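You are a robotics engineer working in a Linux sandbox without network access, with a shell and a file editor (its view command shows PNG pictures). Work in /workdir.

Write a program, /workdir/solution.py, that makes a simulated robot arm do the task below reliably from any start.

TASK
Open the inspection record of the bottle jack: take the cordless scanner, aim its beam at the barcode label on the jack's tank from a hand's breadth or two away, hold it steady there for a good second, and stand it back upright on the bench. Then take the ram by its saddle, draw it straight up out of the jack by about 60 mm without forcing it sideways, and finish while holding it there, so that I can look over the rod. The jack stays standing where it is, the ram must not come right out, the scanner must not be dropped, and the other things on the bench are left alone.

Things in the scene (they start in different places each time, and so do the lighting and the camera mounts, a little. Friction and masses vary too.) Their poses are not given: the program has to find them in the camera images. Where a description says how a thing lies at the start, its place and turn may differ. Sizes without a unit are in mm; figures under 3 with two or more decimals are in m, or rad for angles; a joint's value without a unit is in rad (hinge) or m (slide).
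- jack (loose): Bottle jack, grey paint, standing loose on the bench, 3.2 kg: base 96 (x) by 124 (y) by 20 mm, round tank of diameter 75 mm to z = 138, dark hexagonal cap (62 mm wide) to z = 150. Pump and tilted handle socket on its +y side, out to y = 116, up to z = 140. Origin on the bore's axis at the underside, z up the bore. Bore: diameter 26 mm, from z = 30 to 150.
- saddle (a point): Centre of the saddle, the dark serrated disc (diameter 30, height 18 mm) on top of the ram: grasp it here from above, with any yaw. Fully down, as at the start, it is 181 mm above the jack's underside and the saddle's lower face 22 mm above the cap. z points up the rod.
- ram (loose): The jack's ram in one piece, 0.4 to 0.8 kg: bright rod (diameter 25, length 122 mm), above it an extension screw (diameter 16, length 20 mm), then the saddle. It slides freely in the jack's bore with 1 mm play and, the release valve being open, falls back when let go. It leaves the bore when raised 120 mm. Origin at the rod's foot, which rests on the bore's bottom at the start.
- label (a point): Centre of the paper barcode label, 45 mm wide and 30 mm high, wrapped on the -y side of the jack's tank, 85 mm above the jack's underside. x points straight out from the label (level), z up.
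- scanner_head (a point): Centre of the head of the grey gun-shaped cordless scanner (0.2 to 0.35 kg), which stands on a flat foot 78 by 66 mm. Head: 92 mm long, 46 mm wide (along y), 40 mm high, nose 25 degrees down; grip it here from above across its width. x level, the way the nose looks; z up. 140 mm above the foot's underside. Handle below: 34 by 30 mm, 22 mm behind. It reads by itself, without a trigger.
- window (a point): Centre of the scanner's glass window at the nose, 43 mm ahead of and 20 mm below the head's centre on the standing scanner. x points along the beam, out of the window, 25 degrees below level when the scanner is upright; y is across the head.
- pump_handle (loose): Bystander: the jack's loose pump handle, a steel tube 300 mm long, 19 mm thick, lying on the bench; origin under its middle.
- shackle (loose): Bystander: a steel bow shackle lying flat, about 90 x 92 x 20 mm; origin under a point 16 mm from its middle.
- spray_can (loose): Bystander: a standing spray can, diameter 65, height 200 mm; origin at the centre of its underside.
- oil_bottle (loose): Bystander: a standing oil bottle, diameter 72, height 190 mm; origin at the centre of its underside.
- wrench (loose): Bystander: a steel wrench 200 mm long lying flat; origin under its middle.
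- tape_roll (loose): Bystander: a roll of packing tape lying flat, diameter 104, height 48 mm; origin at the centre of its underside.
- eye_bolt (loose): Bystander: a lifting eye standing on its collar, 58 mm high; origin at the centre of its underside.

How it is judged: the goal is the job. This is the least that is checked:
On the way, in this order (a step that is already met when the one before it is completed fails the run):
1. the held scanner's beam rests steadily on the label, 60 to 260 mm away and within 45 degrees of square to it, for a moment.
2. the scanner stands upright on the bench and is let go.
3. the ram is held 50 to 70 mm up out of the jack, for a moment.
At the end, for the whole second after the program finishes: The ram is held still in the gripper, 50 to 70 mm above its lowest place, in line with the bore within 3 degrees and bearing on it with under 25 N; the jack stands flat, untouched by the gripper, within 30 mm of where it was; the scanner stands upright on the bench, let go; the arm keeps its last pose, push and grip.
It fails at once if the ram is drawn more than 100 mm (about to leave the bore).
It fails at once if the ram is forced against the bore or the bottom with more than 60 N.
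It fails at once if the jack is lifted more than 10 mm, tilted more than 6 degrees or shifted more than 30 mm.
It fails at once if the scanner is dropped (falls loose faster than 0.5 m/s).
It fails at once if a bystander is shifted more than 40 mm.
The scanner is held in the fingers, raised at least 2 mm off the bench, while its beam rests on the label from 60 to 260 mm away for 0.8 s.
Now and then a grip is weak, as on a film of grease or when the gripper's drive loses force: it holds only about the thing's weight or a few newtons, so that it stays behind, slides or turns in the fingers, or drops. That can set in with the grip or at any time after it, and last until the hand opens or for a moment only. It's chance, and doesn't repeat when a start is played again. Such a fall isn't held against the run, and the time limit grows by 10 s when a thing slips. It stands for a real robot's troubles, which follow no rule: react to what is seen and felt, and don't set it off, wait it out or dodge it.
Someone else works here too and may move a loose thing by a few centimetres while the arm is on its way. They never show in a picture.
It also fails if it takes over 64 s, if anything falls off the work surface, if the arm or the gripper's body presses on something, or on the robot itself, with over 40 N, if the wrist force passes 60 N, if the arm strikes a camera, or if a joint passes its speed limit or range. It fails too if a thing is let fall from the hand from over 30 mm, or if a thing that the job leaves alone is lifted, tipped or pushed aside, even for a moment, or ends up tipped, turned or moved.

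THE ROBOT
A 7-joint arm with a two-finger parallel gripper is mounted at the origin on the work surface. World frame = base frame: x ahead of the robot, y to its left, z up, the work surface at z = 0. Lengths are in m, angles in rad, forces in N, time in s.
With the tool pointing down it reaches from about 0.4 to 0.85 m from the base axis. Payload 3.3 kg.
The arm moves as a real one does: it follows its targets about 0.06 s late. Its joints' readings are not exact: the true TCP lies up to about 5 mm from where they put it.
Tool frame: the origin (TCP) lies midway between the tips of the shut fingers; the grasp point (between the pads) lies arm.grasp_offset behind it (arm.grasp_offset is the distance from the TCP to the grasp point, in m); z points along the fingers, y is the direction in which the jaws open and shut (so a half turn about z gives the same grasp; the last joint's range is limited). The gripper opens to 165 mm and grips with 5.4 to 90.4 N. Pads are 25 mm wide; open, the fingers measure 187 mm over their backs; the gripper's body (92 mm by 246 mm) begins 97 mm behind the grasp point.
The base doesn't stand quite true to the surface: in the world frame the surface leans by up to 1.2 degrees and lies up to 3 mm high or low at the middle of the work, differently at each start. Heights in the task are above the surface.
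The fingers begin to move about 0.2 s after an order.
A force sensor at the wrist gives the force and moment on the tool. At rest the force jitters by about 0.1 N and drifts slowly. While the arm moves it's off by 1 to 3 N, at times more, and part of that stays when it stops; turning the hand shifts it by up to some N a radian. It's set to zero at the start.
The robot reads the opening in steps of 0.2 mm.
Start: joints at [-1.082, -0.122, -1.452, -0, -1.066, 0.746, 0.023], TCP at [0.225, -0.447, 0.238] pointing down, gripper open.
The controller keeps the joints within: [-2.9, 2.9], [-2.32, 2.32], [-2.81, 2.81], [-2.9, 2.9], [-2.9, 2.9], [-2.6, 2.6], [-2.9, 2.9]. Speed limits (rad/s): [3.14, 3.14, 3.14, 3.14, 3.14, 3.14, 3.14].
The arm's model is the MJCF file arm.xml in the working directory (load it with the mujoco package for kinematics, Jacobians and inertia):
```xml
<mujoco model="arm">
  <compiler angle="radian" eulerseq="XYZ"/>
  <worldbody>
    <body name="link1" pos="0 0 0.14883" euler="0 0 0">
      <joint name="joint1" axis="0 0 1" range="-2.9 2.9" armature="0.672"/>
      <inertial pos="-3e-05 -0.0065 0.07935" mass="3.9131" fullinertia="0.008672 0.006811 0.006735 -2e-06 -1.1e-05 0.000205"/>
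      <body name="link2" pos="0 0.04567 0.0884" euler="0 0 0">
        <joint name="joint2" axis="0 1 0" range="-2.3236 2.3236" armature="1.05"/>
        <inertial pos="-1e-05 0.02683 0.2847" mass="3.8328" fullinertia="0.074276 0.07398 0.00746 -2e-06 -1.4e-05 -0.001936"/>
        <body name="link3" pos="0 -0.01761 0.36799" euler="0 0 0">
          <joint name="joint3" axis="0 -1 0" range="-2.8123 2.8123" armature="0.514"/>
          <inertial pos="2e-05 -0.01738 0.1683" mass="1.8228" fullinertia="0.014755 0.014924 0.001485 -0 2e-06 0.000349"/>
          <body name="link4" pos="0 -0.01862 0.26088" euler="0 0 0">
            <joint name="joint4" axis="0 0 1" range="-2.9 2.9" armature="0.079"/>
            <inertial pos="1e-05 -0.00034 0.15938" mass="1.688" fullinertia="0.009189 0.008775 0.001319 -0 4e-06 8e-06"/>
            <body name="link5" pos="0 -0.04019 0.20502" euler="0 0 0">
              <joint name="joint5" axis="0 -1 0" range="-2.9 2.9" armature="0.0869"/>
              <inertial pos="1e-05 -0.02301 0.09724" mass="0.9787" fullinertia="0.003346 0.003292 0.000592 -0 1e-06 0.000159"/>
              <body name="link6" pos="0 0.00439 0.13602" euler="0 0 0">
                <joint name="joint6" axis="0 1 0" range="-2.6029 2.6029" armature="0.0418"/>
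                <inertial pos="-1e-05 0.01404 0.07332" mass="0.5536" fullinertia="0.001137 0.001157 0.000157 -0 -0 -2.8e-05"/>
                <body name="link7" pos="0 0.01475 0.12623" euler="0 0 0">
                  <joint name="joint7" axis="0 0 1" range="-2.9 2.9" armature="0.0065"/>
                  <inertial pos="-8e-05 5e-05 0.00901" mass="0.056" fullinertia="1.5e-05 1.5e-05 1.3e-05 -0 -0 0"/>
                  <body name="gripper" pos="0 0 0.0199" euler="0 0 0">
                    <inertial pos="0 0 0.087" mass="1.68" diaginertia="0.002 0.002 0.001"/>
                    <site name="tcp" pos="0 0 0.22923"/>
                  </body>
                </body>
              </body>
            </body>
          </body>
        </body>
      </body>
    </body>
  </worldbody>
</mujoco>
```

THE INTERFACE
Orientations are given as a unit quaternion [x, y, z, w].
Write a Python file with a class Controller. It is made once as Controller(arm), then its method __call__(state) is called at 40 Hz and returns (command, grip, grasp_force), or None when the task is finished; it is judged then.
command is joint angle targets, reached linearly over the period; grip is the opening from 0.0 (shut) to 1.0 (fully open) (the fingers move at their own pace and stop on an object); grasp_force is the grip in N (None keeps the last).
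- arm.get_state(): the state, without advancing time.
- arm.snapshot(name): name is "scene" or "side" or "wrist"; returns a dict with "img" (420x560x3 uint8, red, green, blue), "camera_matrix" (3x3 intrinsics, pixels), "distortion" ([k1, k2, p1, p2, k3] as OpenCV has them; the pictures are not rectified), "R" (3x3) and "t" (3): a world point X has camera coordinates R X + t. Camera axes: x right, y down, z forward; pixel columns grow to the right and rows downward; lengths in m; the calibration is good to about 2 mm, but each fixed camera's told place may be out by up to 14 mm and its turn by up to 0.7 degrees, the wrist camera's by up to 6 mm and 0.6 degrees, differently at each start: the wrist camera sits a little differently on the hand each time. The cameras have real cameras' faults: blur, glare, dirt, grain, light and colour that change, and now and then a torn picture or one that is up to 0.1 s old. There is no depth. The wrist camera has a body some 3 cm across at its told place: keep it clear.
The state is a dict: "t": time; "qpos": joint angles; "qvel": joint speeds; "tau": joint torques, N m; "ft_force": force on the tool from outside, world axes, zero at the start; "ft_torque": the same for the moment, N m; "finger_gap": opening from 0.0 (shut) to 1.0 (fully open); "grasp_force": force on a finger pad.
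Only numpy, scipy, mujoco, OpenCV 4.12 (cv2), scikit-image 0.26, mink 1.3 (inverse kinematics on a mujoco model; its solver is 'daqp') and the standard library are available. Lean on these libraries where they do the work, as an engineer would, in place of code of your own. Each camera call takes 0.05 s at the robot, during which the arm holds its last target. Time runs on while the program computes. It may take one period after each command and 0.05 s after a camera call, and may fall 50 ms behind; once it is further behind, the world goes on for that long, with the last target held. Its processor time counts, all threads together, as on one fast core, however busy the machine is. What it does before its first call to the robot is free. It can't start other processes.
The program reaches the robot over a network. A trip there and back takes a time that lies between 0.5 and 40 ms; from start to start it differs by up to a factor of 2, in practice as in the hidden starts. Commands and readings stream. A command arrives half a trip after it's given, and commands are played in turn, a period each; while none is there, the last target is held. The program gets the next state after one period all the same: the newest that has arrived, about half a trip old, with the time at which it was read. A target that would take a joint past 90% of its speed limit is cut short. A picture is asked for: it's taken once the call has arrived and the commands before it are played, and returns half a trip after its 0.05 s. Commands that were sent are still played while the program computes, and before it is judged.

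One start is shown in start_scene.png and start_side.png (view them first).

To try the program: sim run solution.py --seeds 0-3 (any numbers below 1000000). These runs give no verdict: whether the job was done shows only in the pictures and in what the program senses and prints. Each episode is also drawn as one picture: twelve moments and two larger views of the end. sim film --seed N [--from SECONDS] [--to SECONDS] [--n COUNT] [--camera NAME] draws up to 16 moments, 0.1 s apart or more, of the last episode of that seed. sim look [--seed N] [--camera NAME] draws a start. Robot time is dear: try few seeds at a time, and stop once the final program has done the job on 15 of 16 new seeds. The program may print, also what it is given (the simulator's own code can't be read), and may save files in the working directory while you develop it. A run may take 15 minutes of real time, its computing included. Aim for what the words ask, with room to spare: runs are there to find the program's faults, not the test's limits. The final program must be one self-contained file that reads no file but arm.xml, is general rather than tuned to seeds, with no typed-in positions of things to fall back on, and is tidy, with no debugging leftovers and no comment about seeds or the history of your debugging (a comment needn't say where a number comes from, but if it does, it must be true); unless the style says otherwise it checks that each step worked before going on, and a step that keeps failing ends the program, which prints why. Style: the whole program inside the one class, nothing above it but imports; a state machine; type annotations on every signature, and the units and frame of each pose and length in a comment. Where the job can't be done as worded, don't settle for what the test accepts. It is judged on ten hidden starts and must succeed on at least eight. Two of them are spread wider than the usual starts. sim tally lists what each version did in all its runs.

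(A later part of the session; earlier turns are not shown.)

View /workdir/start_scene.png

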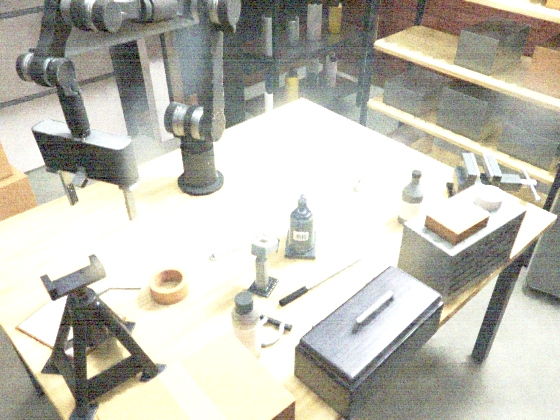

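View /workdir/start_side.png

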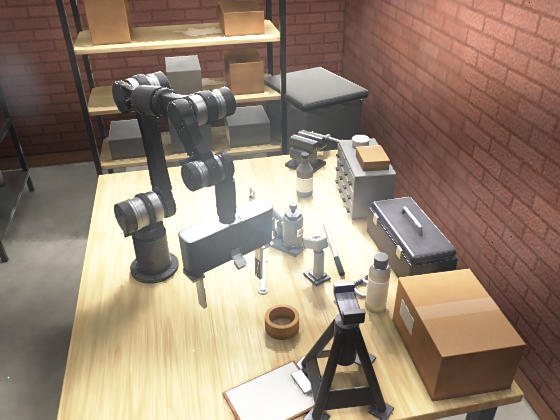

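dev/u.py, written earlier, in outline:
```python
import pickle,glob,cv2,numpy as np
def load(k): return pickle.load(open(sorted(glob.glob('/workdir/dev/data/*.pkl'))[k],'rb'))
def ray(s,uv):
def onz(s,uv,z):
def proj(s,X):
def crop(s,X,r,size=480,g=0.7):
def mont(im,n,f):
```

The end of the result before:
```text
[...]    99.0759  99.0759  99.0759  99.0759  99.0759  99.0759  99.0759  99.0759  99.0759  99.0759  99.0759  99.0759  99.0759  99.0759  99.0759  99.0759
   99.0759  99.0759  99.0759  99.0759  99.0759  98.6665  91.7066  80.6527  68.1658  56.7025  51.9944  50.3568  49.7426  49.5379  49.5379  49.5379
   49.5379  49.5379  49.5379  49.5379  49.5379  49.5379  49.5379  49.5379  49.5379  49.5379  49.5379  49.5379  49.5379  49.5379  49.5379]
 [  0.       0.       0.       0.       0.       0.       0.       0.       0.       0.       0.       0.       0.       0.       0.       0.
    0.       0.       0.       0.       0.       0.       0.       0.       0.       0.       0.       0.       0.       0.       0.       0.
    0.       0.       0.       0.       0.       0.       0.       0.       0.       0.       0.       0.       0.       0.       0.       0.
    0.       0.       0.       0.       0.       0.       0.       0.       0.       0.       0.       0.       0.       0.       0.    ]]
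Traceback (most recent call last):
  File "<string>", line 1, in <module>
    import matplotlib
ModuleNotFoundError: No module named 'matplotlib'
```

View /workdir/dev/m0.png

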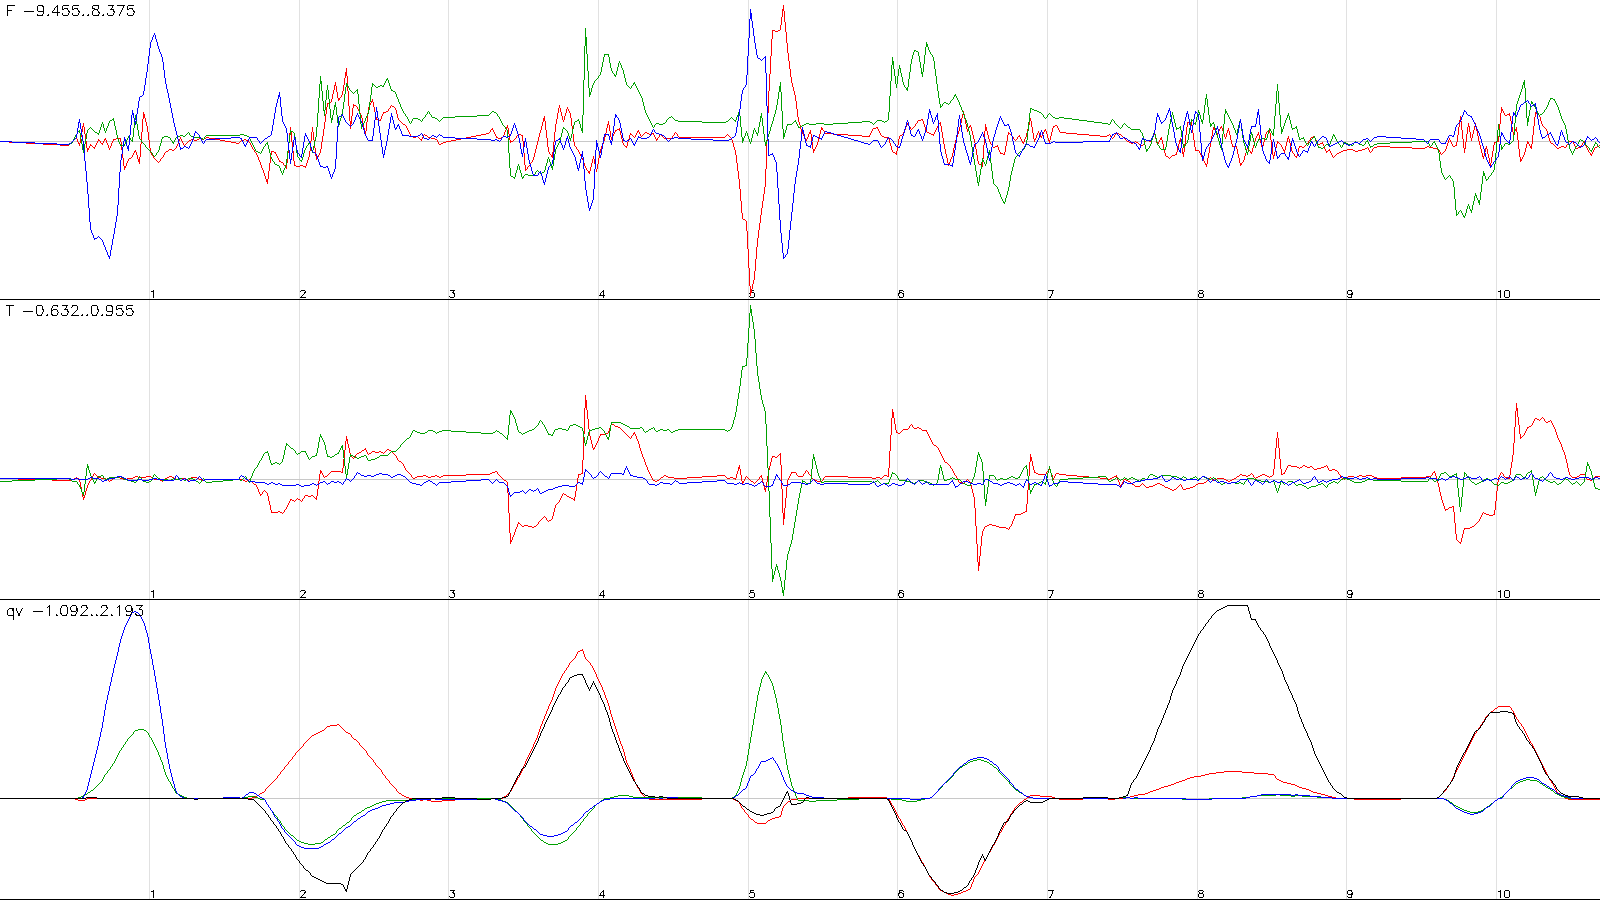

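```bash
cd /workdir; cp dev/base.py dev/p3.py; cat >> dev/p3.py <<'E'
    def run(s):
        yield from s.move(s.p+[0,0,0.2],s.R,.25)
        for p,yaw,tilt in [((.42,-.32,.44),180,0),((.42,-0.02,.44),180,0),((.52,0.17,.36),90,0),((.52,-.17,.36),90,0)]:
            yield from s.move(p,s.down(yaw,tilt)); yield from s.wait(.3); s.shot('wrist','scene','side')
E
sim run dev/p3.py --seeds 0,3,4,5,6,7 2>&1 | tail -30; ls dev/data
```

```text
seed 0: ran (9.04 s)
  peaks (forces smoothed over 0.04 s; joint_speed as a share of its limit): {'wrist_N': 3.99, 'joint_speed': 0.74}
seed 3: ran (9.26 s, 0.09 s of it while the program computed)
  peaks (forces smoothed over 0.04 s; joint_speed as a share of its limit): {'wrist_N': 4.0, 'joint_speed': 0.74}
seed 4: ran (9.23 s, 0.08 s of it while the program computed)
  peaks (forces smoothed over 0.04 s; joint_speed as a share of its limit): {'wrist_N': 3.57, 'joint_speed': 0.74}
seed 5: ran (9.26 s, 0.08 s of it while the program computed)
  peaks (forces smoothed over 0.04 s; joint_speed as a share of its limit): {'wrist_N': 4.47, 'joint_speed': 0.74}
seed 6: ran (9.17 s)
  peaks (forces smoothed over 0.04 s; joint_speed as a share of its limit): {'wrist_N': 3.43, 'joint_speed': 0.74}
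seed 7: ran (9.04 s)
  peaks (forces smoothed over 0.04 s; joint_speed as a share of its limit): {'wrist_N': 3.76, 'joint_speed': 0.74}
seed 0 drawn, picture: /workdir/pics/film_10_0.png
seed 3 drawn, picture: /workdir/pics/film_10_3.png
seed 4 drawn, picture: /workdir/pics/film_10_4.png
seed 5 drawn, picture: /workdir/pics/film_10_5.png
seed 6 drawn, picture: /workdir/pics/film_10_6.png
seed 7 drawn, picture: /workdir/pics/film_10_7.png
6 run
1799222300473028436.pkl
1799222302888338951.pkl
1799222409364069374.pkl
1799222637335040821.pkl
1799222637702997557.pkl
1799222637744448869.pkl
1799222639181540293.pkl
1799222649917986026.pkl
1799222650153588781.pkl
```

```bash
cd /workdir/dev; cat > per.py <<'E'
import cv2, numpy as np
from scipy.spatial import ConvexHull
class P:
    CAMS={"wrist":slice(0,6),"scene":slice(6,12),"side":slice(12,18)}
    BENCH=slice(18,21); SLOT={"jack":slice(21,24),"scanner":slice(24,27)}
    def __init__(self):
        cv2.setNumThreads(1)
        d=np.radians
        sig=[d(.35)]*3+[.0035]*3+([d(.4)]*3+[.008]*3)*2+[.003,d(.7),d(.7)]+[.05,.05,.5]*2
        self.x=np.zeros(len(sig));self.cov=np.diag(np.square(sig));self.maps={}
        self.shapes=self.build(self.D0)
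    D0=dict(hr=7,bl=8,bw=49,bh=43,bx=43,br=3,hdx=-22,hdr=6,fx=-17,fh=10,fr=3,by=14,tz=136,tr=3,s0y=45,s0z=95,s1y=110,s1z=132,sr=11,py=55,pr=13,bzr=2,hexr=31,hl=92,hw=46,hh=40)
    def build(self,D):
        g=type('G',(),D);b,c=self._box,self._cyl;p=np.radians(25)
        sc=[b((g.hl,g.hw,g.hh),(0,0,140),g.hr,p),b((g.bl,g.bw,g.bh),(g.bx*np.cos(p),0,140-g.bx*np.sin(p)),g.br,p),b((34,30,125),(g.hdx,0,68),g.hdr),b((78,66,g.fh),(g.fx,0,g.fh/2),g.fr)]
        jk=[b((96,124,20),(0,g.by,10),g.bzr),np.vstack([c(37.5,(0,0,20),(0,0,g.tz-g.tr)),c(37.5-g.tr,(0,0,20),(0,0,g.tz))]),c(g.hexr,(0,0,138),(0,0,150),6),c(g.sr,(0,g.s0y,g.s0z),(0,g.s1y,g.s1z)),c(g.pr,(0,g.py,20),(0,g.py,85)),c(8,(0,0,150),(0,0,172)),c(15,(0,0,172),(0,0,190))]
        return dict(jack=jk,scanner=sc)
    @staticmethod
    def _pose(rot=(0,0,0),pos=(0,0,0)):
        T=np.eye(4);T[:3,:3]=cv2.Rodrigues(np.array(rot,float))[0];T[:3,3]=pos;return T
    def _box(self,size,centre,r,pitch=0.):
        signs=np.array([(i,j,k) for i in(-1,1) for j in(-1,1) for k in(-1,1)])
        dirs=np.array([(i,j,k) for i in(0,1) for j in(0,1) for k in(0,1)][1:],float);dirs/=np.linalg.norm(dirs,axis=1)[:,None]
        v=(signs[:,None]*(np.array(size)/2-r+r*dirs)).reshape(-1,3)
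        return np.c_[v/1000,np.ones(len(v))]@self._pose((0,pitch,0),np.array(centre)/1000).T
    def _cyl(self,r,a,b,n=24):
        a,b=np.array(a,float),np.array(b,float);u=np.array([1.,0,0]);w=np.cross((b-a)/np.linalg.norm(b-a),u)
        t=np.arange(n)*2*np.pi/n;ring=r*(np.outer(np.cos(t),u)+np.outer(np.sin(t),w))
        return np.c_[np.vstack([a+ring,b+ring])/1000,np.ones(2*n)]
    def view(self,s):
        n=s['name'];K=s['camera_matrix']
        if n not in self.maps: self.maps[n]=cv2.initUndistortRectifyMap(K,s['distortion'],None,K,(560,420),cv2.CV_32FC1)
        img=cv2.remap(cv2.medianBlur(s['img'],3),*self.maps[n],cv2.INTER_LINEAR,borderMode=cv2.BORDER_REPLICATE).astype(np.float32)
        r,g,b=cv2.split(cv2.GaussianBlur(img,(0,0),.8))
        y=(r+g)/2
        w=y+1.5*np.maximum(y-b,0)
        f=np.sqrt(w/np.percentile(w[::4,::4],75))
        grad=np.dstack([cv2.Sobel(f,cv2.CV_32F,1,0,scale=1/8),cv2.Sobel(f,cv2.CV_32F,0,1,scale=1/8)])
        def unit(sig,eps):
            G=cv2.GaussianBlur(grad,(0,0),sig);return G/np.sqrt((G**2).sum(2,keepdims=True)+eps**2)
        free=np.zeros((420,560),bool);free[4:-4,4:-4]=True
        if n=='wrist': free[220:]=False;free[155:,290:490]=False
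        T=np.eye(4);T[:3,:3]=s['R'];T[:3,3]=s['t']
        return dict(name=n,K=K,T=T,img=img,f=f,grad=grad,unit=unit(1.2,.02)*free[...,None],free=free)
    def _camera(self,v,x):
        c=x[self.CAMS[v['name']]];return v['K']@(self._pose(c[:3],c[3:])@v['T'])[:3]
    def _stand(self,x,place):
        z,sx,sy=x[self.BENCH];px,py,yaw=place
        return self._pose((sy,-sx,0),(px,py,z+sx*(px-.55)+sy*py))@self._pose((0,0,yaw))
    @staticmethod
    def _project(M,pts):
        h=pts@np.swapaxes(M,-1,-2);return h[...,:2]/h[...,2:]
    def _outline(self,M,parts,step):
        pts,nor,own,walls=[],[],[],[]
        for k,v in enumerate(parts):
            uv=self._project(M,v);i=cv2.convexHull(uv.astype(np.float32),returnPoints=False).ravel();j=np.roll(i,-1)
            e=uv[j]-uv[i];L=np.hypot(*e.T)+1e-9;n=np.c_[e[:,1],-e[:,0]]/L[:,None]
            end=np.cumsum(L);s=np.arange(step/2,end[-1],step);m=np.searchsorted(end,s);u=((end[m]-s)/L[m])[:,None]
            pts.append(v[i[m]]*u+v[j[m]]*(1-u));nor.append(n[m]);own.append(np.full(len(m),k));walls.append((n,(n*uv[i]).sum(1)))
        pts,nor,own=map(np.concatenate,(pts,nor,own));probe=self._project(M,pts)+1.5*nor
        keep=np.ones(len(pts),bool)
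        for n,d in walls: keep&=(probe@n.T-d).max(1)>0
        return pts[keep],nor[keep]
    def _scores(self,v,name,centre,offs,yaws,npts=60):
        C=self._camera(v,self.x);out=[]
        sh=(offs@C[:,:2].T).astype(np.float32)
        for yaw in yaws:
            M=C@self._stand(self.x,(*centre,yaw))
            pts,nor=self._outline(M,self.shapes[name],3.)
            k=np.linspace(0,len(pts)-1,npts).astype(int);h=(pts[k]@M.T).astype(np.float32)
            w=1/(h[:,2:]+sh[:,2])
            g=cv2.remap(v['unit'],(h[:,:1]+sh[:,0])*w,(h[:,1:2]+sh[:,1])*w,cv2.INTER_NEAREST)
            n=nor[k].astype(np.float32)
            d=np.maximum(g[...,0]*n[:,:1]+g[...,1]*n[:,1:],0)
            out.append((d*d).mean(0))
        return np.array(out)
    def search(self,views,name):
        step,n=.006,40;yaws=np.radians(np.arange(0,360,20))
        g=(np.arange(n)-(n-1)/2)*step;offs=np.stack(np.meshgrid(g,g,indexing='ij'),-1).reshape(-1,2)
        xs=.36+np.arange(3)*n*step;ys=-.48+np.arange(5)*n*step
        tot=0
        for v in views:
            S=np.block([[self._scores(v,name,(a,b),offs,yaws,50).reshape(-1,n,n) for b in ys] for a in xs])
            tot=tot+np.array([cv2.dilate(s,np.ones((5,5))) for s in S])
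        tot/=len(views);best=cv2.GaussianBlur(tot.max(0),(0,0),1.);out=[]
        for _ in range(4):
            i,j=np.unravel_index(best.argmax(),best.shape);out.append((best[i,j],xs[0]+g[0]+i*step,ys[0]+g[0]+j*step,yaws[tot[:,i,j].argmax()]))
            best[max(i-10,0):i+11,max(j-10,0):j+11]=0
        return np.array(out)
    def _edges(self,v,uv,nor,reach):
        s=np.arange(-reach-.5,reach+.6,.5,dtype=np.float32)
        q=(uv[:,None]+nor[:,None]*s[:,None]).astype(np.float32)
        g=cv2.remap(v['grad'],q,None,cv2.INTER_LINEAR)
        along=(g*nor[:,None]).sum(2);across=g[...,0]*nor[:,1:]-g[...,1]*nor[:,:1]
        mid=along[:,1:-1];peak=(mid>=along[:,:-2])&(mid>along[:,2:])&(mid>1.5*abs(across[:,1:-1]))
        sc=np.where(peak,mid,0);k=(sc*np.exp(-.5*(s[1:-1]/reach*1.5)**2)).argmax(1);r=np.arange(len(k))
        a,b,c=along[r,k],along[r,k+1],along[r,k+2]
        off=s[k+1]+.25*np.clip((a-c)/np.minimum(a-2*b+c,-1e-9),-1,1)
        return off,np.clip((sc[r,k]-.01)/.03,0,1)
    def _visible(self,v,uv):
        p=np.clip(np.rint(uv).astype(int),0,(559,419));return v['free'][p[:,1],p[:,0]]
    def _shift(self,v,uv,nor,reach=12):
        g=np.arange(-reach,reach+1,dtype=np.float32);sh=np.stack(np.meshgrid(g,g),-1).reshape(-1,2)
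        u=cv2.remap(v['unit'],(uv[:,None]+sh).astype(np.float32),None,cv2.INTER_NEAREST)
        s=(np.maximum((u*nor[:,None]).sum(2),0)**2).mean(0)
        k=(s*(1-.15*(sh**2).sum(1)/reach**2)).argmax();return sh[k],s[k]
    def fit(self,pairs,x0,cov,reaches=(0,5,4,3,2.5,2.5)):
        n=len(x0);N=n+3*len(pairs);z=np.r_[x0,np.zeros(N-n)];z0=z.copy()
        info=np.zeros((N,N));info[:n,:n]=np.linalg.inv(cov)
        info[n:,n:]=np.diag(np.concatenate([1/np.square((1.,1.,.5) if v['name']=='wrist' else (.4,.4,.5)) for v,_ in pairs]))
        for reach in reaches:
            H,b=info.copy(),info@(z0-z);q=[];x=z[:n];res=[]
            for k,(v,name) in enumerate(pairs):
                f=lambda x:self._camera(v,x)@self._stand(x,x[self.SLOT[name]])
                M=f(x);pts,nor=self._outline(M,self.shapes[name],3.);uv=self._project(M,pts)
                ok=self._visible(v,uv);pts,nor,uv=pts[ok],nor[ok],uv[ok]
                if ok.mean()<.3: q.append((0,0));res.append(None);continue
                J=np.zeros((len(pts),N));J[:,:n]=((self._project(np.array([f(x+d) for d in np.eye(n)*1e-5]),pts)-uv)*nor).sum(2).T*1e5
                sl=slice(n+3*k,n+3*k+3);J[:,sl]=np.c_[nor,np.ones(len(nor))]
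                uv=uv+z[sl][:2]+z[sl][2]*nor
                if reach:
                    off,w=self._edges(v,uv,nor,reach);q.append((np.mean((w>.3)&(abs(off)<1.2)),ok.mean()));res.append((pts,nor,uv,off,w))
                    w=w/(1+(off/(reach/3))**2)**2
                else:
                    sh,s=self._shift(v,uv,nor);off=nor@sh;w=np.full(len(off),.1*(s>.3))
                H+=J.T@(J*w[:,None]);b+=J.T@(w*off)
            z=z+np.linalg.solve(H,b)
        self.res=res;self.nui=z[n:].reshape(-1,3)
        return z[:n],np.linalg.inv(H)[:n,:n],np.array(q)
E
cat > t1.py <<'E'
from u import *;from per import P;import time
for k in (0,1,3,4,5,6,7,8):
    sh,_=load(k);p=P();sh=sh[5:] if k<2 else sh
    t=time.process_time();V=[p.view(s) for s in sh[1:3]];t1=time.process_time()
    for n in('jack','scanner'): print(k,n,p.search(V,n).round(2).tolist())
    print(t1-t,time.process_time()-t1)
E
python t1.py
```

```text
0 jack [[0.81, 0.45, 0.06, 0.7], [0.37, 0.56, -0.58, 1.4], [0.36, 0.64, -0.28, 0.7], [0.35, 0.61, -0.22, 3.49]]
0 scanner [[0.63, 0.61, -0.24, 1.75], [0.48, 0.45, 0.05, 4.89], [0.36, 0.62, 0.59, 5.24], [0.36, 0.71, -0.33, 3.84]]
0.14204245300000007 1.4150908610000001
1 jack [[0.71, 0.46, 0.09, 0.0], [0.38, 0.63, 0.44, 3.84], [0.38, 0.47, 0.16, 3.14], [0.37, 0.66, -0.39, 5.59]]
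1 scanner [[0.77, 0.46, -0.32, 1.05], [0.46, 0.46, 0.09, 4.89], [0.41, 0.64, -0.38, 2.44], [0.37, 0.6, 0.49, 2.09]]
0.02862246699999993 1.625567673
3 jack [[0.8, 0.46, 0.04, 0.35], [0.4, 0.4, -0.58, 4.89], [0.4, 0.68, 0.35, 5.93], [0.36, 0.54, -0.48, 4.54]]
3 scanner [[0.76, 0.45, -0.42, 1.75], [0.51, 0.46, 0.03, 5.24], [0.42, 0.64, -0.38, 2.44], [0.39, 0.45, -0.48, 4.54]]
0.02358349700000062 1.3943116369999995
4 jack [[0.78, 0.46, 0.15, 0.0], [0.45, 0.64, 0.4, 0.0], [0.39, 0.64, -0.31, 1.05], [0.38, 0.68, 0.57, 3.14]]
4 scanner [[0.69, 0.58, -0.27, 1.4], [0.48, 0.46, 0.13, 4.89], [0.44, 0.66, 0.39, 4.89], [0.39, 0.63, 0.45, 2.09]]
0.024395018000000768 1.4003300899999997
5 jack [[0.72, 0.55, 0.07, 0.0], [0.42, 0.55, 0.14, 3.14], [0.38, 0.52, -0.58, 4.54], [0.36, 0.63, 0.58, 5.93]]
5 scanner [[0.67, 0.49, -0.23, 1.4], [0.53, 0.55, 0.08, 4.89], [0.41, 0.58, -0.33, 4.54], [0.38, 0.68, 0.42, 0.0]]
0.023214054000000317 1.3651051280000006
6 jack [[0.63, 0.51, 0.21, 0.0], [0.42, 0.51, 0.28, 3.49], [0.37, 0.68, 0.42, 5.93], [0.36, 0.69, -0.31, 0.35]]
6 scanner [[0.84, 0.43, -0.17, 1.05], [0.51, 0.51, 0.23, 4.89], [0.42, 0.53, 0.16, 5.59], [0.4, 0.69, 0.4, 4.89]]
0.02296159700000011 1.4252848709999988
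7 jack [[0.73, 0.45, 0.09, 0.0], [0.41, 0.46, 0.15, 3.14], [0.4, 0.65, 0.43, 0.35], [0.39, 0.63, 0.54, 1.05]]
7 scanner [[0.81, 0.48, -0.22, 2.09], [0.55, 0.45, 0.08, 4.89], [0.41, 0.68, 0.42, 5.59], [0.41, 0.45, 0.15, 1.4]]
0.025690114999999736 1.3878928100000003
8 jack [[0.7, 0.51, 0.23, 0.0], [0.37, 0.49, -0.6, 3.49], [0.37, 0.51, 0.29, 2.79], [0.35, 0.65, 0.42, 5.93]]
8 scanner [[0.52, 0.62, -0.29, 1.4], [0.47, 0.51, 0.21, 4.54], [0.42, 0.51, 0.28, 4.54], [0.4, 0.64, 0.4, 5.59]]
0.02361040100000089 1.3651351169999995
```

```bash
cd /workdir/dev; cat > t2.py <<'E'
from u import *;from per import P;import time,json,sys,os
def draw(p,pairs,f,ncol=5,S=380):
    ims=[]
    for (v,n),r in zip(pairs,p.res):
        if r is None: continue
        pts,nor,uv,off,w=r;c=(uv.max(0)+uv.min(0))/2;k=S/(np.ptp(uv,axis=0).max()+24)
        im=cv2.warpAffine(v['img'][...,::-1],np.array([[k,0,S/2-k*c[0]],[0,k,S/2-k*c[1]]]),(S,S),flags=cv2.INTER_CUBIC);im=(255*(im.clip(0,255)/255)**.7).astype(np.uint8).copy()
        for a,n_,o,ww in zip(uv,nor,off,w):
            A=(a-c)*k+S/2;B=A+n_*o*k
            cv2.circle(im,tuple(int(x) for x in A),1,(0,255,0) if ww>.3 else (0,0,255),-1)
            if ww>.3: cv2.line(im,tuple(int(x) for x in A),tuple(int(x) for x in B),(255,0,0))
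        ims.append(im)
    mont(ims,ncol,f)
if __name__=='__main__':
    sh,_=load(2);p=P();V=[p.view(s) for s in sh[:45]];W=V[::3]
    p.x[21:27]=.46,.08,0,.46,-.32,1.05
    pairs=[(v,'scanner') for v in W[:8]+V[37:39]]+[(v,'jack') for v in W[8:]+V[1:3]]
    x,c,q=p.fit(pairs,p.x,p.cov,(0,0,5,4,3,3,3));print(x,q.T,p.nui.T)
    # dimensions by linearised least squares on the distance of the found edges to the silhouette
    D=dict(p.D0);keys=[k for k in D if k not in('hw','hl','hh')]
    def resid(D,E):
        sh=p.build(D);out=[]
        for (v,n),e in zip(pairs,E):
            M=p._camera(v,x)@p._stand(x,x[p.SLOT[n]])
            out.append([-max(cv2.pointPolygonTest(h,tuple(map(float,a)),True) for h in hs) for hs in [[cv2.convexHull(p._project(M,s).astype(np.float32)) for s in sh[n]]] for a in e])
        return np.concatenate(out)
    for it in range(6):
        E=[(r[2]+r[1]*r[3][:,None]-nu[:2]-.5*nu[2]*r[1])[r[4]>.3] for r,nu in zip(p.res,p.nui)]
        r=resid(D,E);J=np.array([(resid({**D,k:D[k]+.3},E)-r)/.3 for k in keys]).T;w=1/(1+r**2)
        d=-np.linalg.solve(J.T@(J*w[:,None])+.5*np.eye(len(keys)),J.T@(w*r))
        for k,a in zip(keys,d):D[k]=round(float(D[k]+a),2)
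        p.shapes=p.build(D);x,c,q=p.fit(pairs,x,p.cov,(4,3,3));print(np.abs(r).mean())
    print(D,x,q.T,p.nui.T);json.dump(D,open('D.json','w'));draw(p,pairs,'m0.png')
E
python t2.py
```

View /workdir/dev/m0.png

```text
[-0.0041  0.0045 -0.0003 -0.0009  0.0021  0.0067  0.0071 -0.0004 -0.0012  0.0012 -0.0046  0.02   -0.0002 -0.0071 -0.0061  0.002  -0.0033 -0.0003
 -0.0011  0.0136  0.0225  0.4685  0.0825 -0.1029  0.4651 -0.3298  1.1374] [[0.8112 0.8308 0.68   0.8319 0.6212 0.8189 0.7692 0.7627 0.8902 0.1818 0.619  0.8    0.6316 0.5652 0.6989 0.6478 0.6577 0.8228 0.0862]
 [1.     0.9848 1.     1.     1.     1.     1.     1.     1.     1.     0.8855 1.     1.     1.     1.     0.8595 1.     1.     1.    ]] [[ 1.3986  0.543  -0.3765 -0.7267 -0.6497 -0.6015  0.4983 -2.526   0.2795  0.2676  1.1501  0.7285 -0.0988  0.2533  0.4677  0.0422 -0.3319 -0.3037
  -0.3126]
 [ 0.4494  0.5302 -0.4151 -1.1039  0.1746 -0.2024 -0.3828 -0.5357 -0.1705 -0.1448  1.6375  2.4416 -0.2441 -0.6769 -1.2947 -0.4708  1.2762  0.1449
   0.1458]
 [ 0.1713 -0.1773  0.6878 -0.2615  0.3148  0.3038 -0.0572  0.5008 -0.5792  0.6818 -0.054   0.1105  0.3223  0.2305 -0.288   0.1411 -0.0116 -0.4508
  -0.363 ]]
0.6217272429962062
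0.527561260888599
0.49896279770291574
0.48411728720583586
0.467521361676147
0.4477554786135377
{'hr': 7.48, 'bl': 12.01, 'bw': 48.85, 'bh': 42.26, 'bx': 40.89, 'br': 5.28, 'hdx': -22.47, 'hdr': 9.82, 'fx': -16.11, 'fh': 7.58, 'fr': 1.76, 'by': 15.14, 'tz': 135.32, 'tr': 5.54, 's0y': 47.78, 's0z': 93.47, 's1y': 109.2, 's1z': 131.61, 'sr': 11.66, 'py': 53.55, 'pr': 11.52, 'bzr': 1.47, 'hexr': 29.77, 'hl': 92, 'hw': 46, 'hh': 40} [-0.0026  0.0055 -0.0012 -0.0013  0.0028  0.0065  0.0087  0.0022 -0.0034 -0.0041 -0.0007  0.0337  0.0049 -0.0051 -0.0107  0.0155 -0.0086  0.0068
 -0.0006  0.0121  0.0199  0.468   0.0817 -0.1123  0.4647 -0.3301  1.1393] [[0.9078 0.9603 0.9113 0.856  0.7985 0.9219 0.9375 0.9412 0.8554 0.9394 0.723  0.6934 0.8138 0.7799 0.7644 0.7338 0.7687 0.8289 0.2364]
 [1.     0.9844 1.     1.     1.     1.     1.     1.     1.     1.     0.8862 1.     1.     1.     1.     0.8556 1.     1.     1.    ]] [[ 0.819   0.8368 -0.1347 -0.3336 -0.1399 -0.5486  0.4277 -2.5783 -0.0249  0.0311  0.7555  0.7083  0.3793  0.1313  0.1921  0.07   -0.4908  0.0273
  -0.0335]
 [ 0.1101  0.8993 -0.3079 -0.4667 -0.022   0.1544 -0.8215 -0.4237  0.046  -0.1923  1.1752  1.436  -0.0639 -0.9004 -1.1168 -0.2359  1.0992 -0.05
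   0.2116]
 [ 0.2593 -0.1519  0.2501 -0.2422 -0.0518  0.2717 -0.1163  0.262  -0.3568 -0.4053  0.1244 -0.0441  0.1289  0.0324 -0.2469  0.0813 -0.138  -0.3188
   0.2439]]
```

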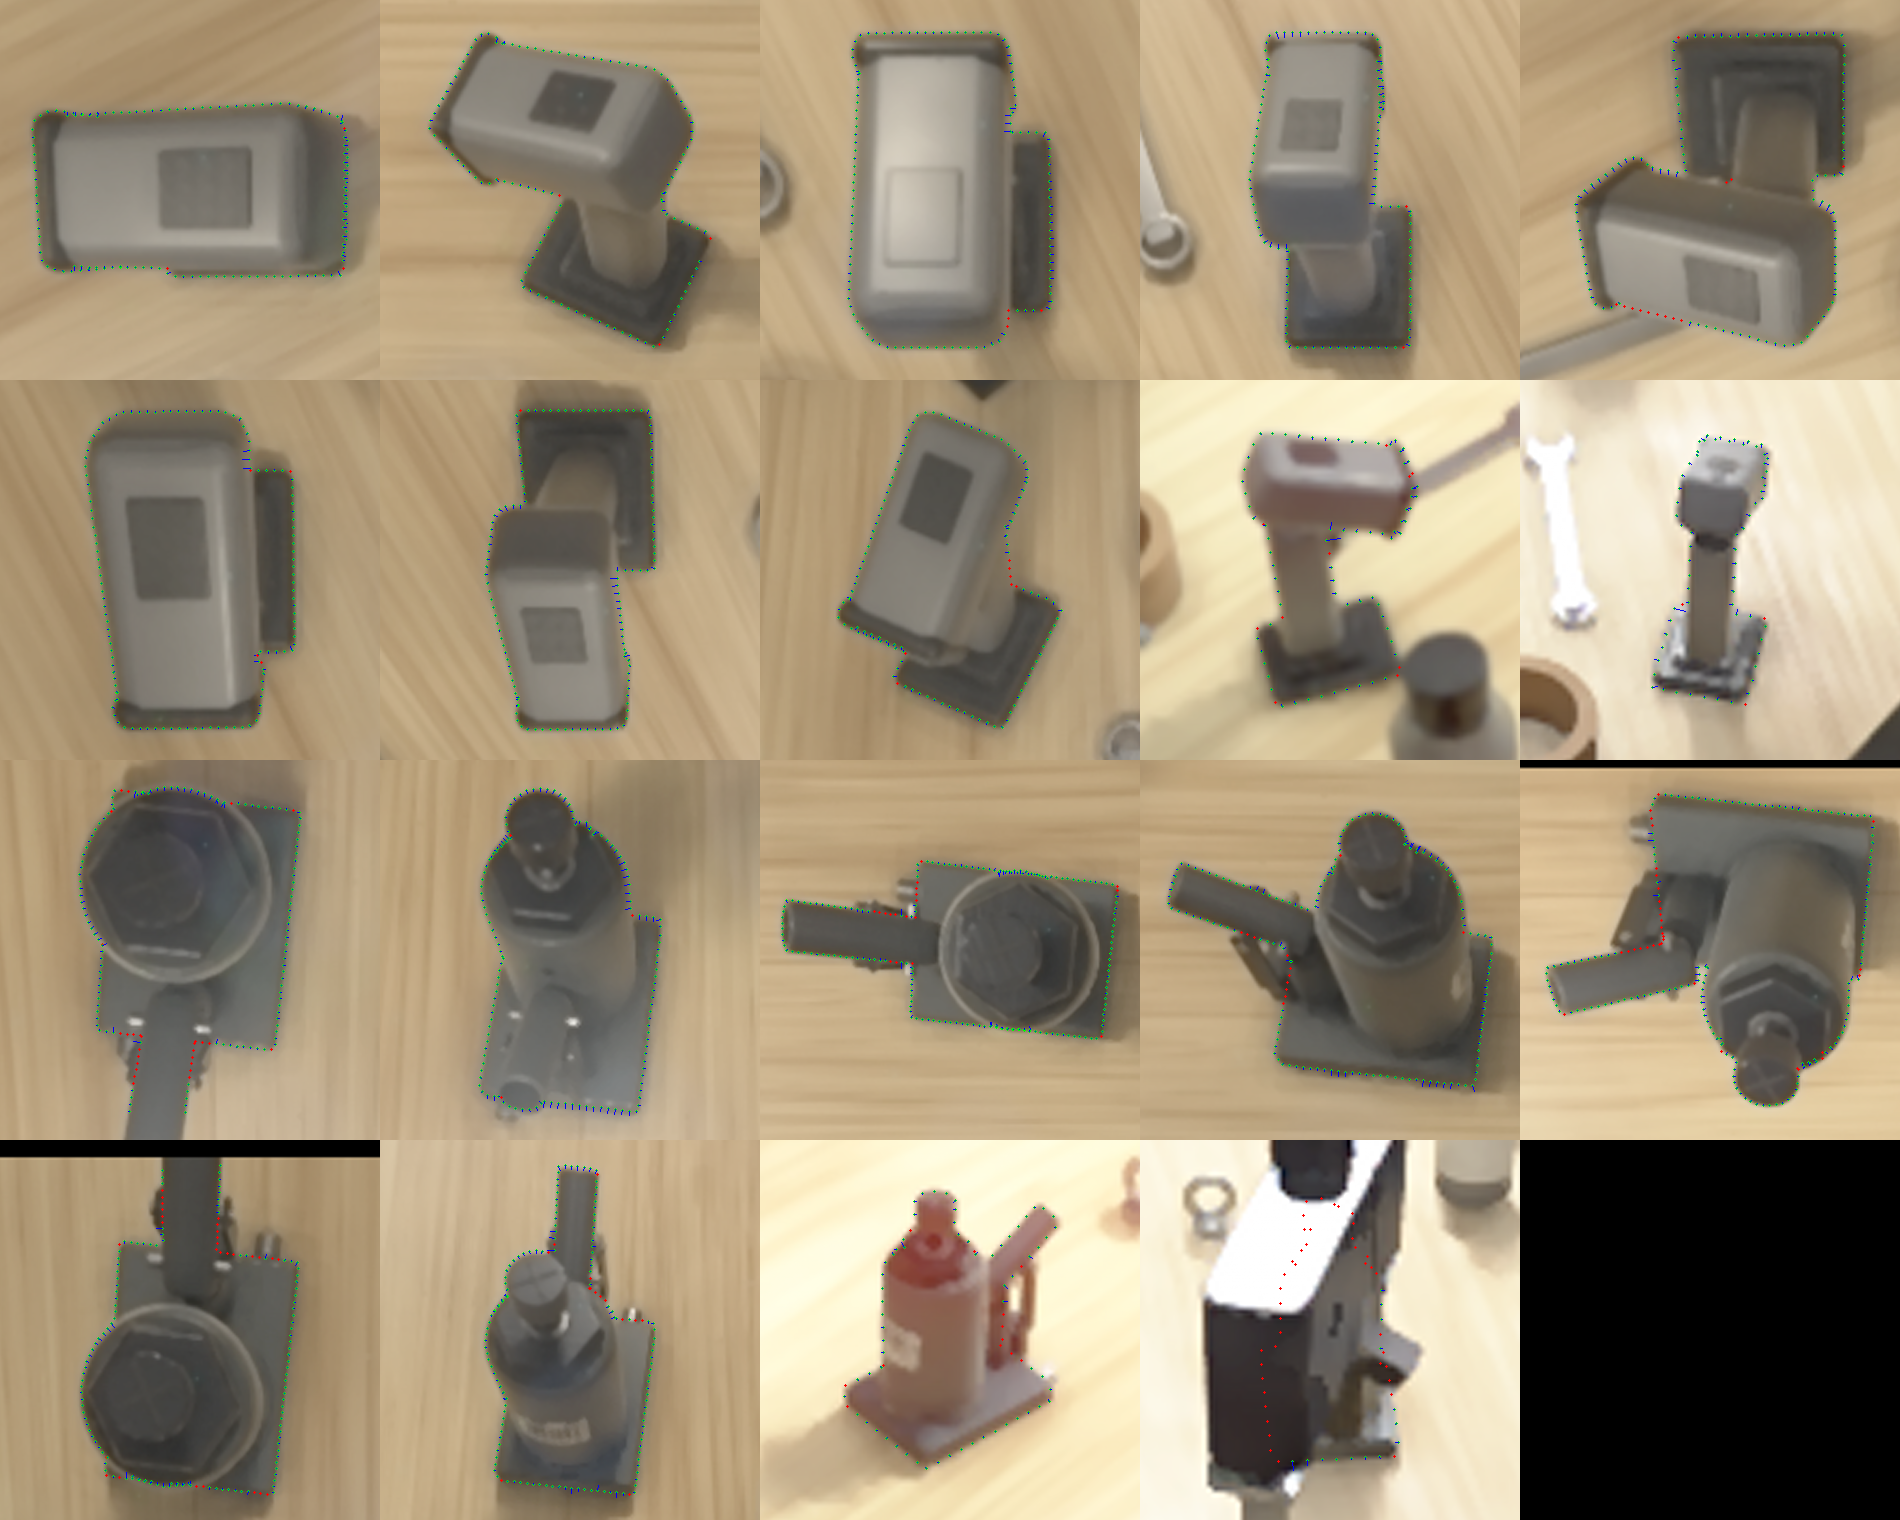

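```bash
cd /workdir/dev; python - <<'E'
from u import *
sh,_=load(3)
def tri(*a):
    A=np.zeros((3,3));b=np.zeros(3)
    for s,uv in a:
        C,d=ray(s,uv);d/=np.linalg.norm(d);M=np.eye(3)-np.outer(d,d);A+=M;b+=M@C
    return np.linalg.solve(A,b)
s1,_=load(1)
print(tri((s1[3],(85,293)),(s1[4],(368,308))), tri((s1[3],(143,306)),(s1[4],(360,290))))
im=[]
for k in (3,8):
    sh,_=load(k);im+=[s['img'][...,::-1] for s in (sh[0],sh[4],sh[5])]
mont(im,3,'m0.png')
E
```

View /workdir/dev/m0.png

```text
[ 0.5459 -0.6054  0.3136] [ 0.5774 -0.5014  0.2522]
```

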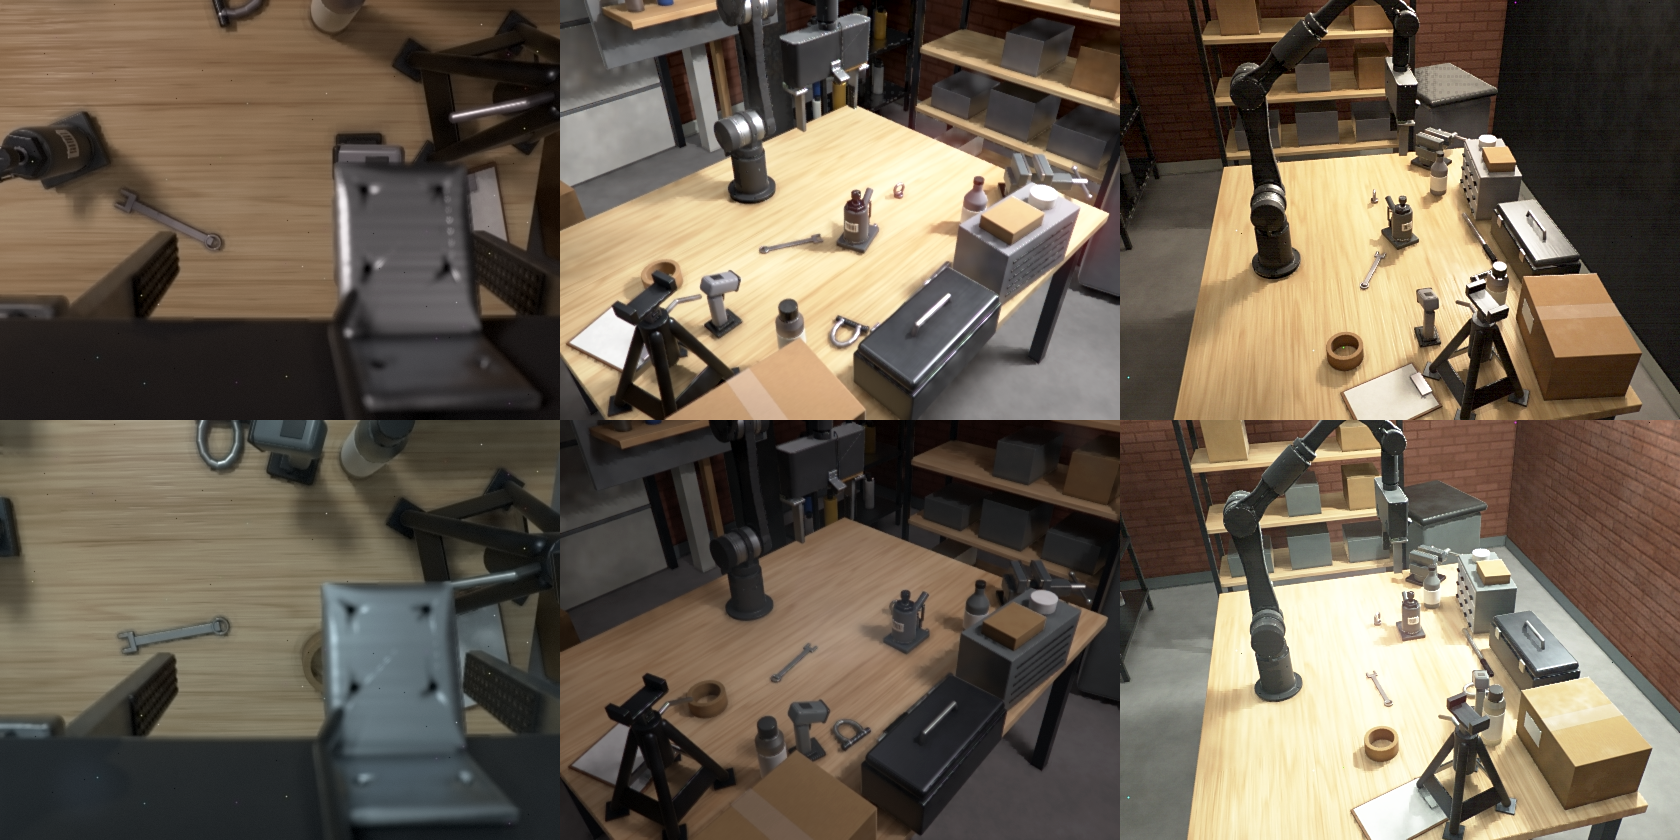

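```bash
cd /workdir/dev; python - <<'E'
from u import *
def tri(*a):
    A=np.zeros((3,3));b=np.zeros(3)
    for s,uv in a:
        C,d=ray(s,uv);d/=np.linalg.norm(d);M=np.eye(3)-np.outer(d,d);A+=M;b+=M@C
    return np.linalg.solve(A,b)
sh,_=load(3)
print(tri((sh[0],(451,118)),(sh[4],(139,297)),(sh[5],(325,297))),tri((sh[0],(451,118)),(sh[4],(139,297))))
print(tri((sh[4],(85,293)),(sh[5],(366,298))))
print('can',tri((sh[4],(229,304)),(sh[5],(379,266))))
E
```

```text
[ 0.4916 -0.4922  0.1913] [ 0.5012 -0.4988  0.1893]
[ 0.5318 -0.6143  0.3096]
can [ 0.6649 -0.3752  0.1939]
```

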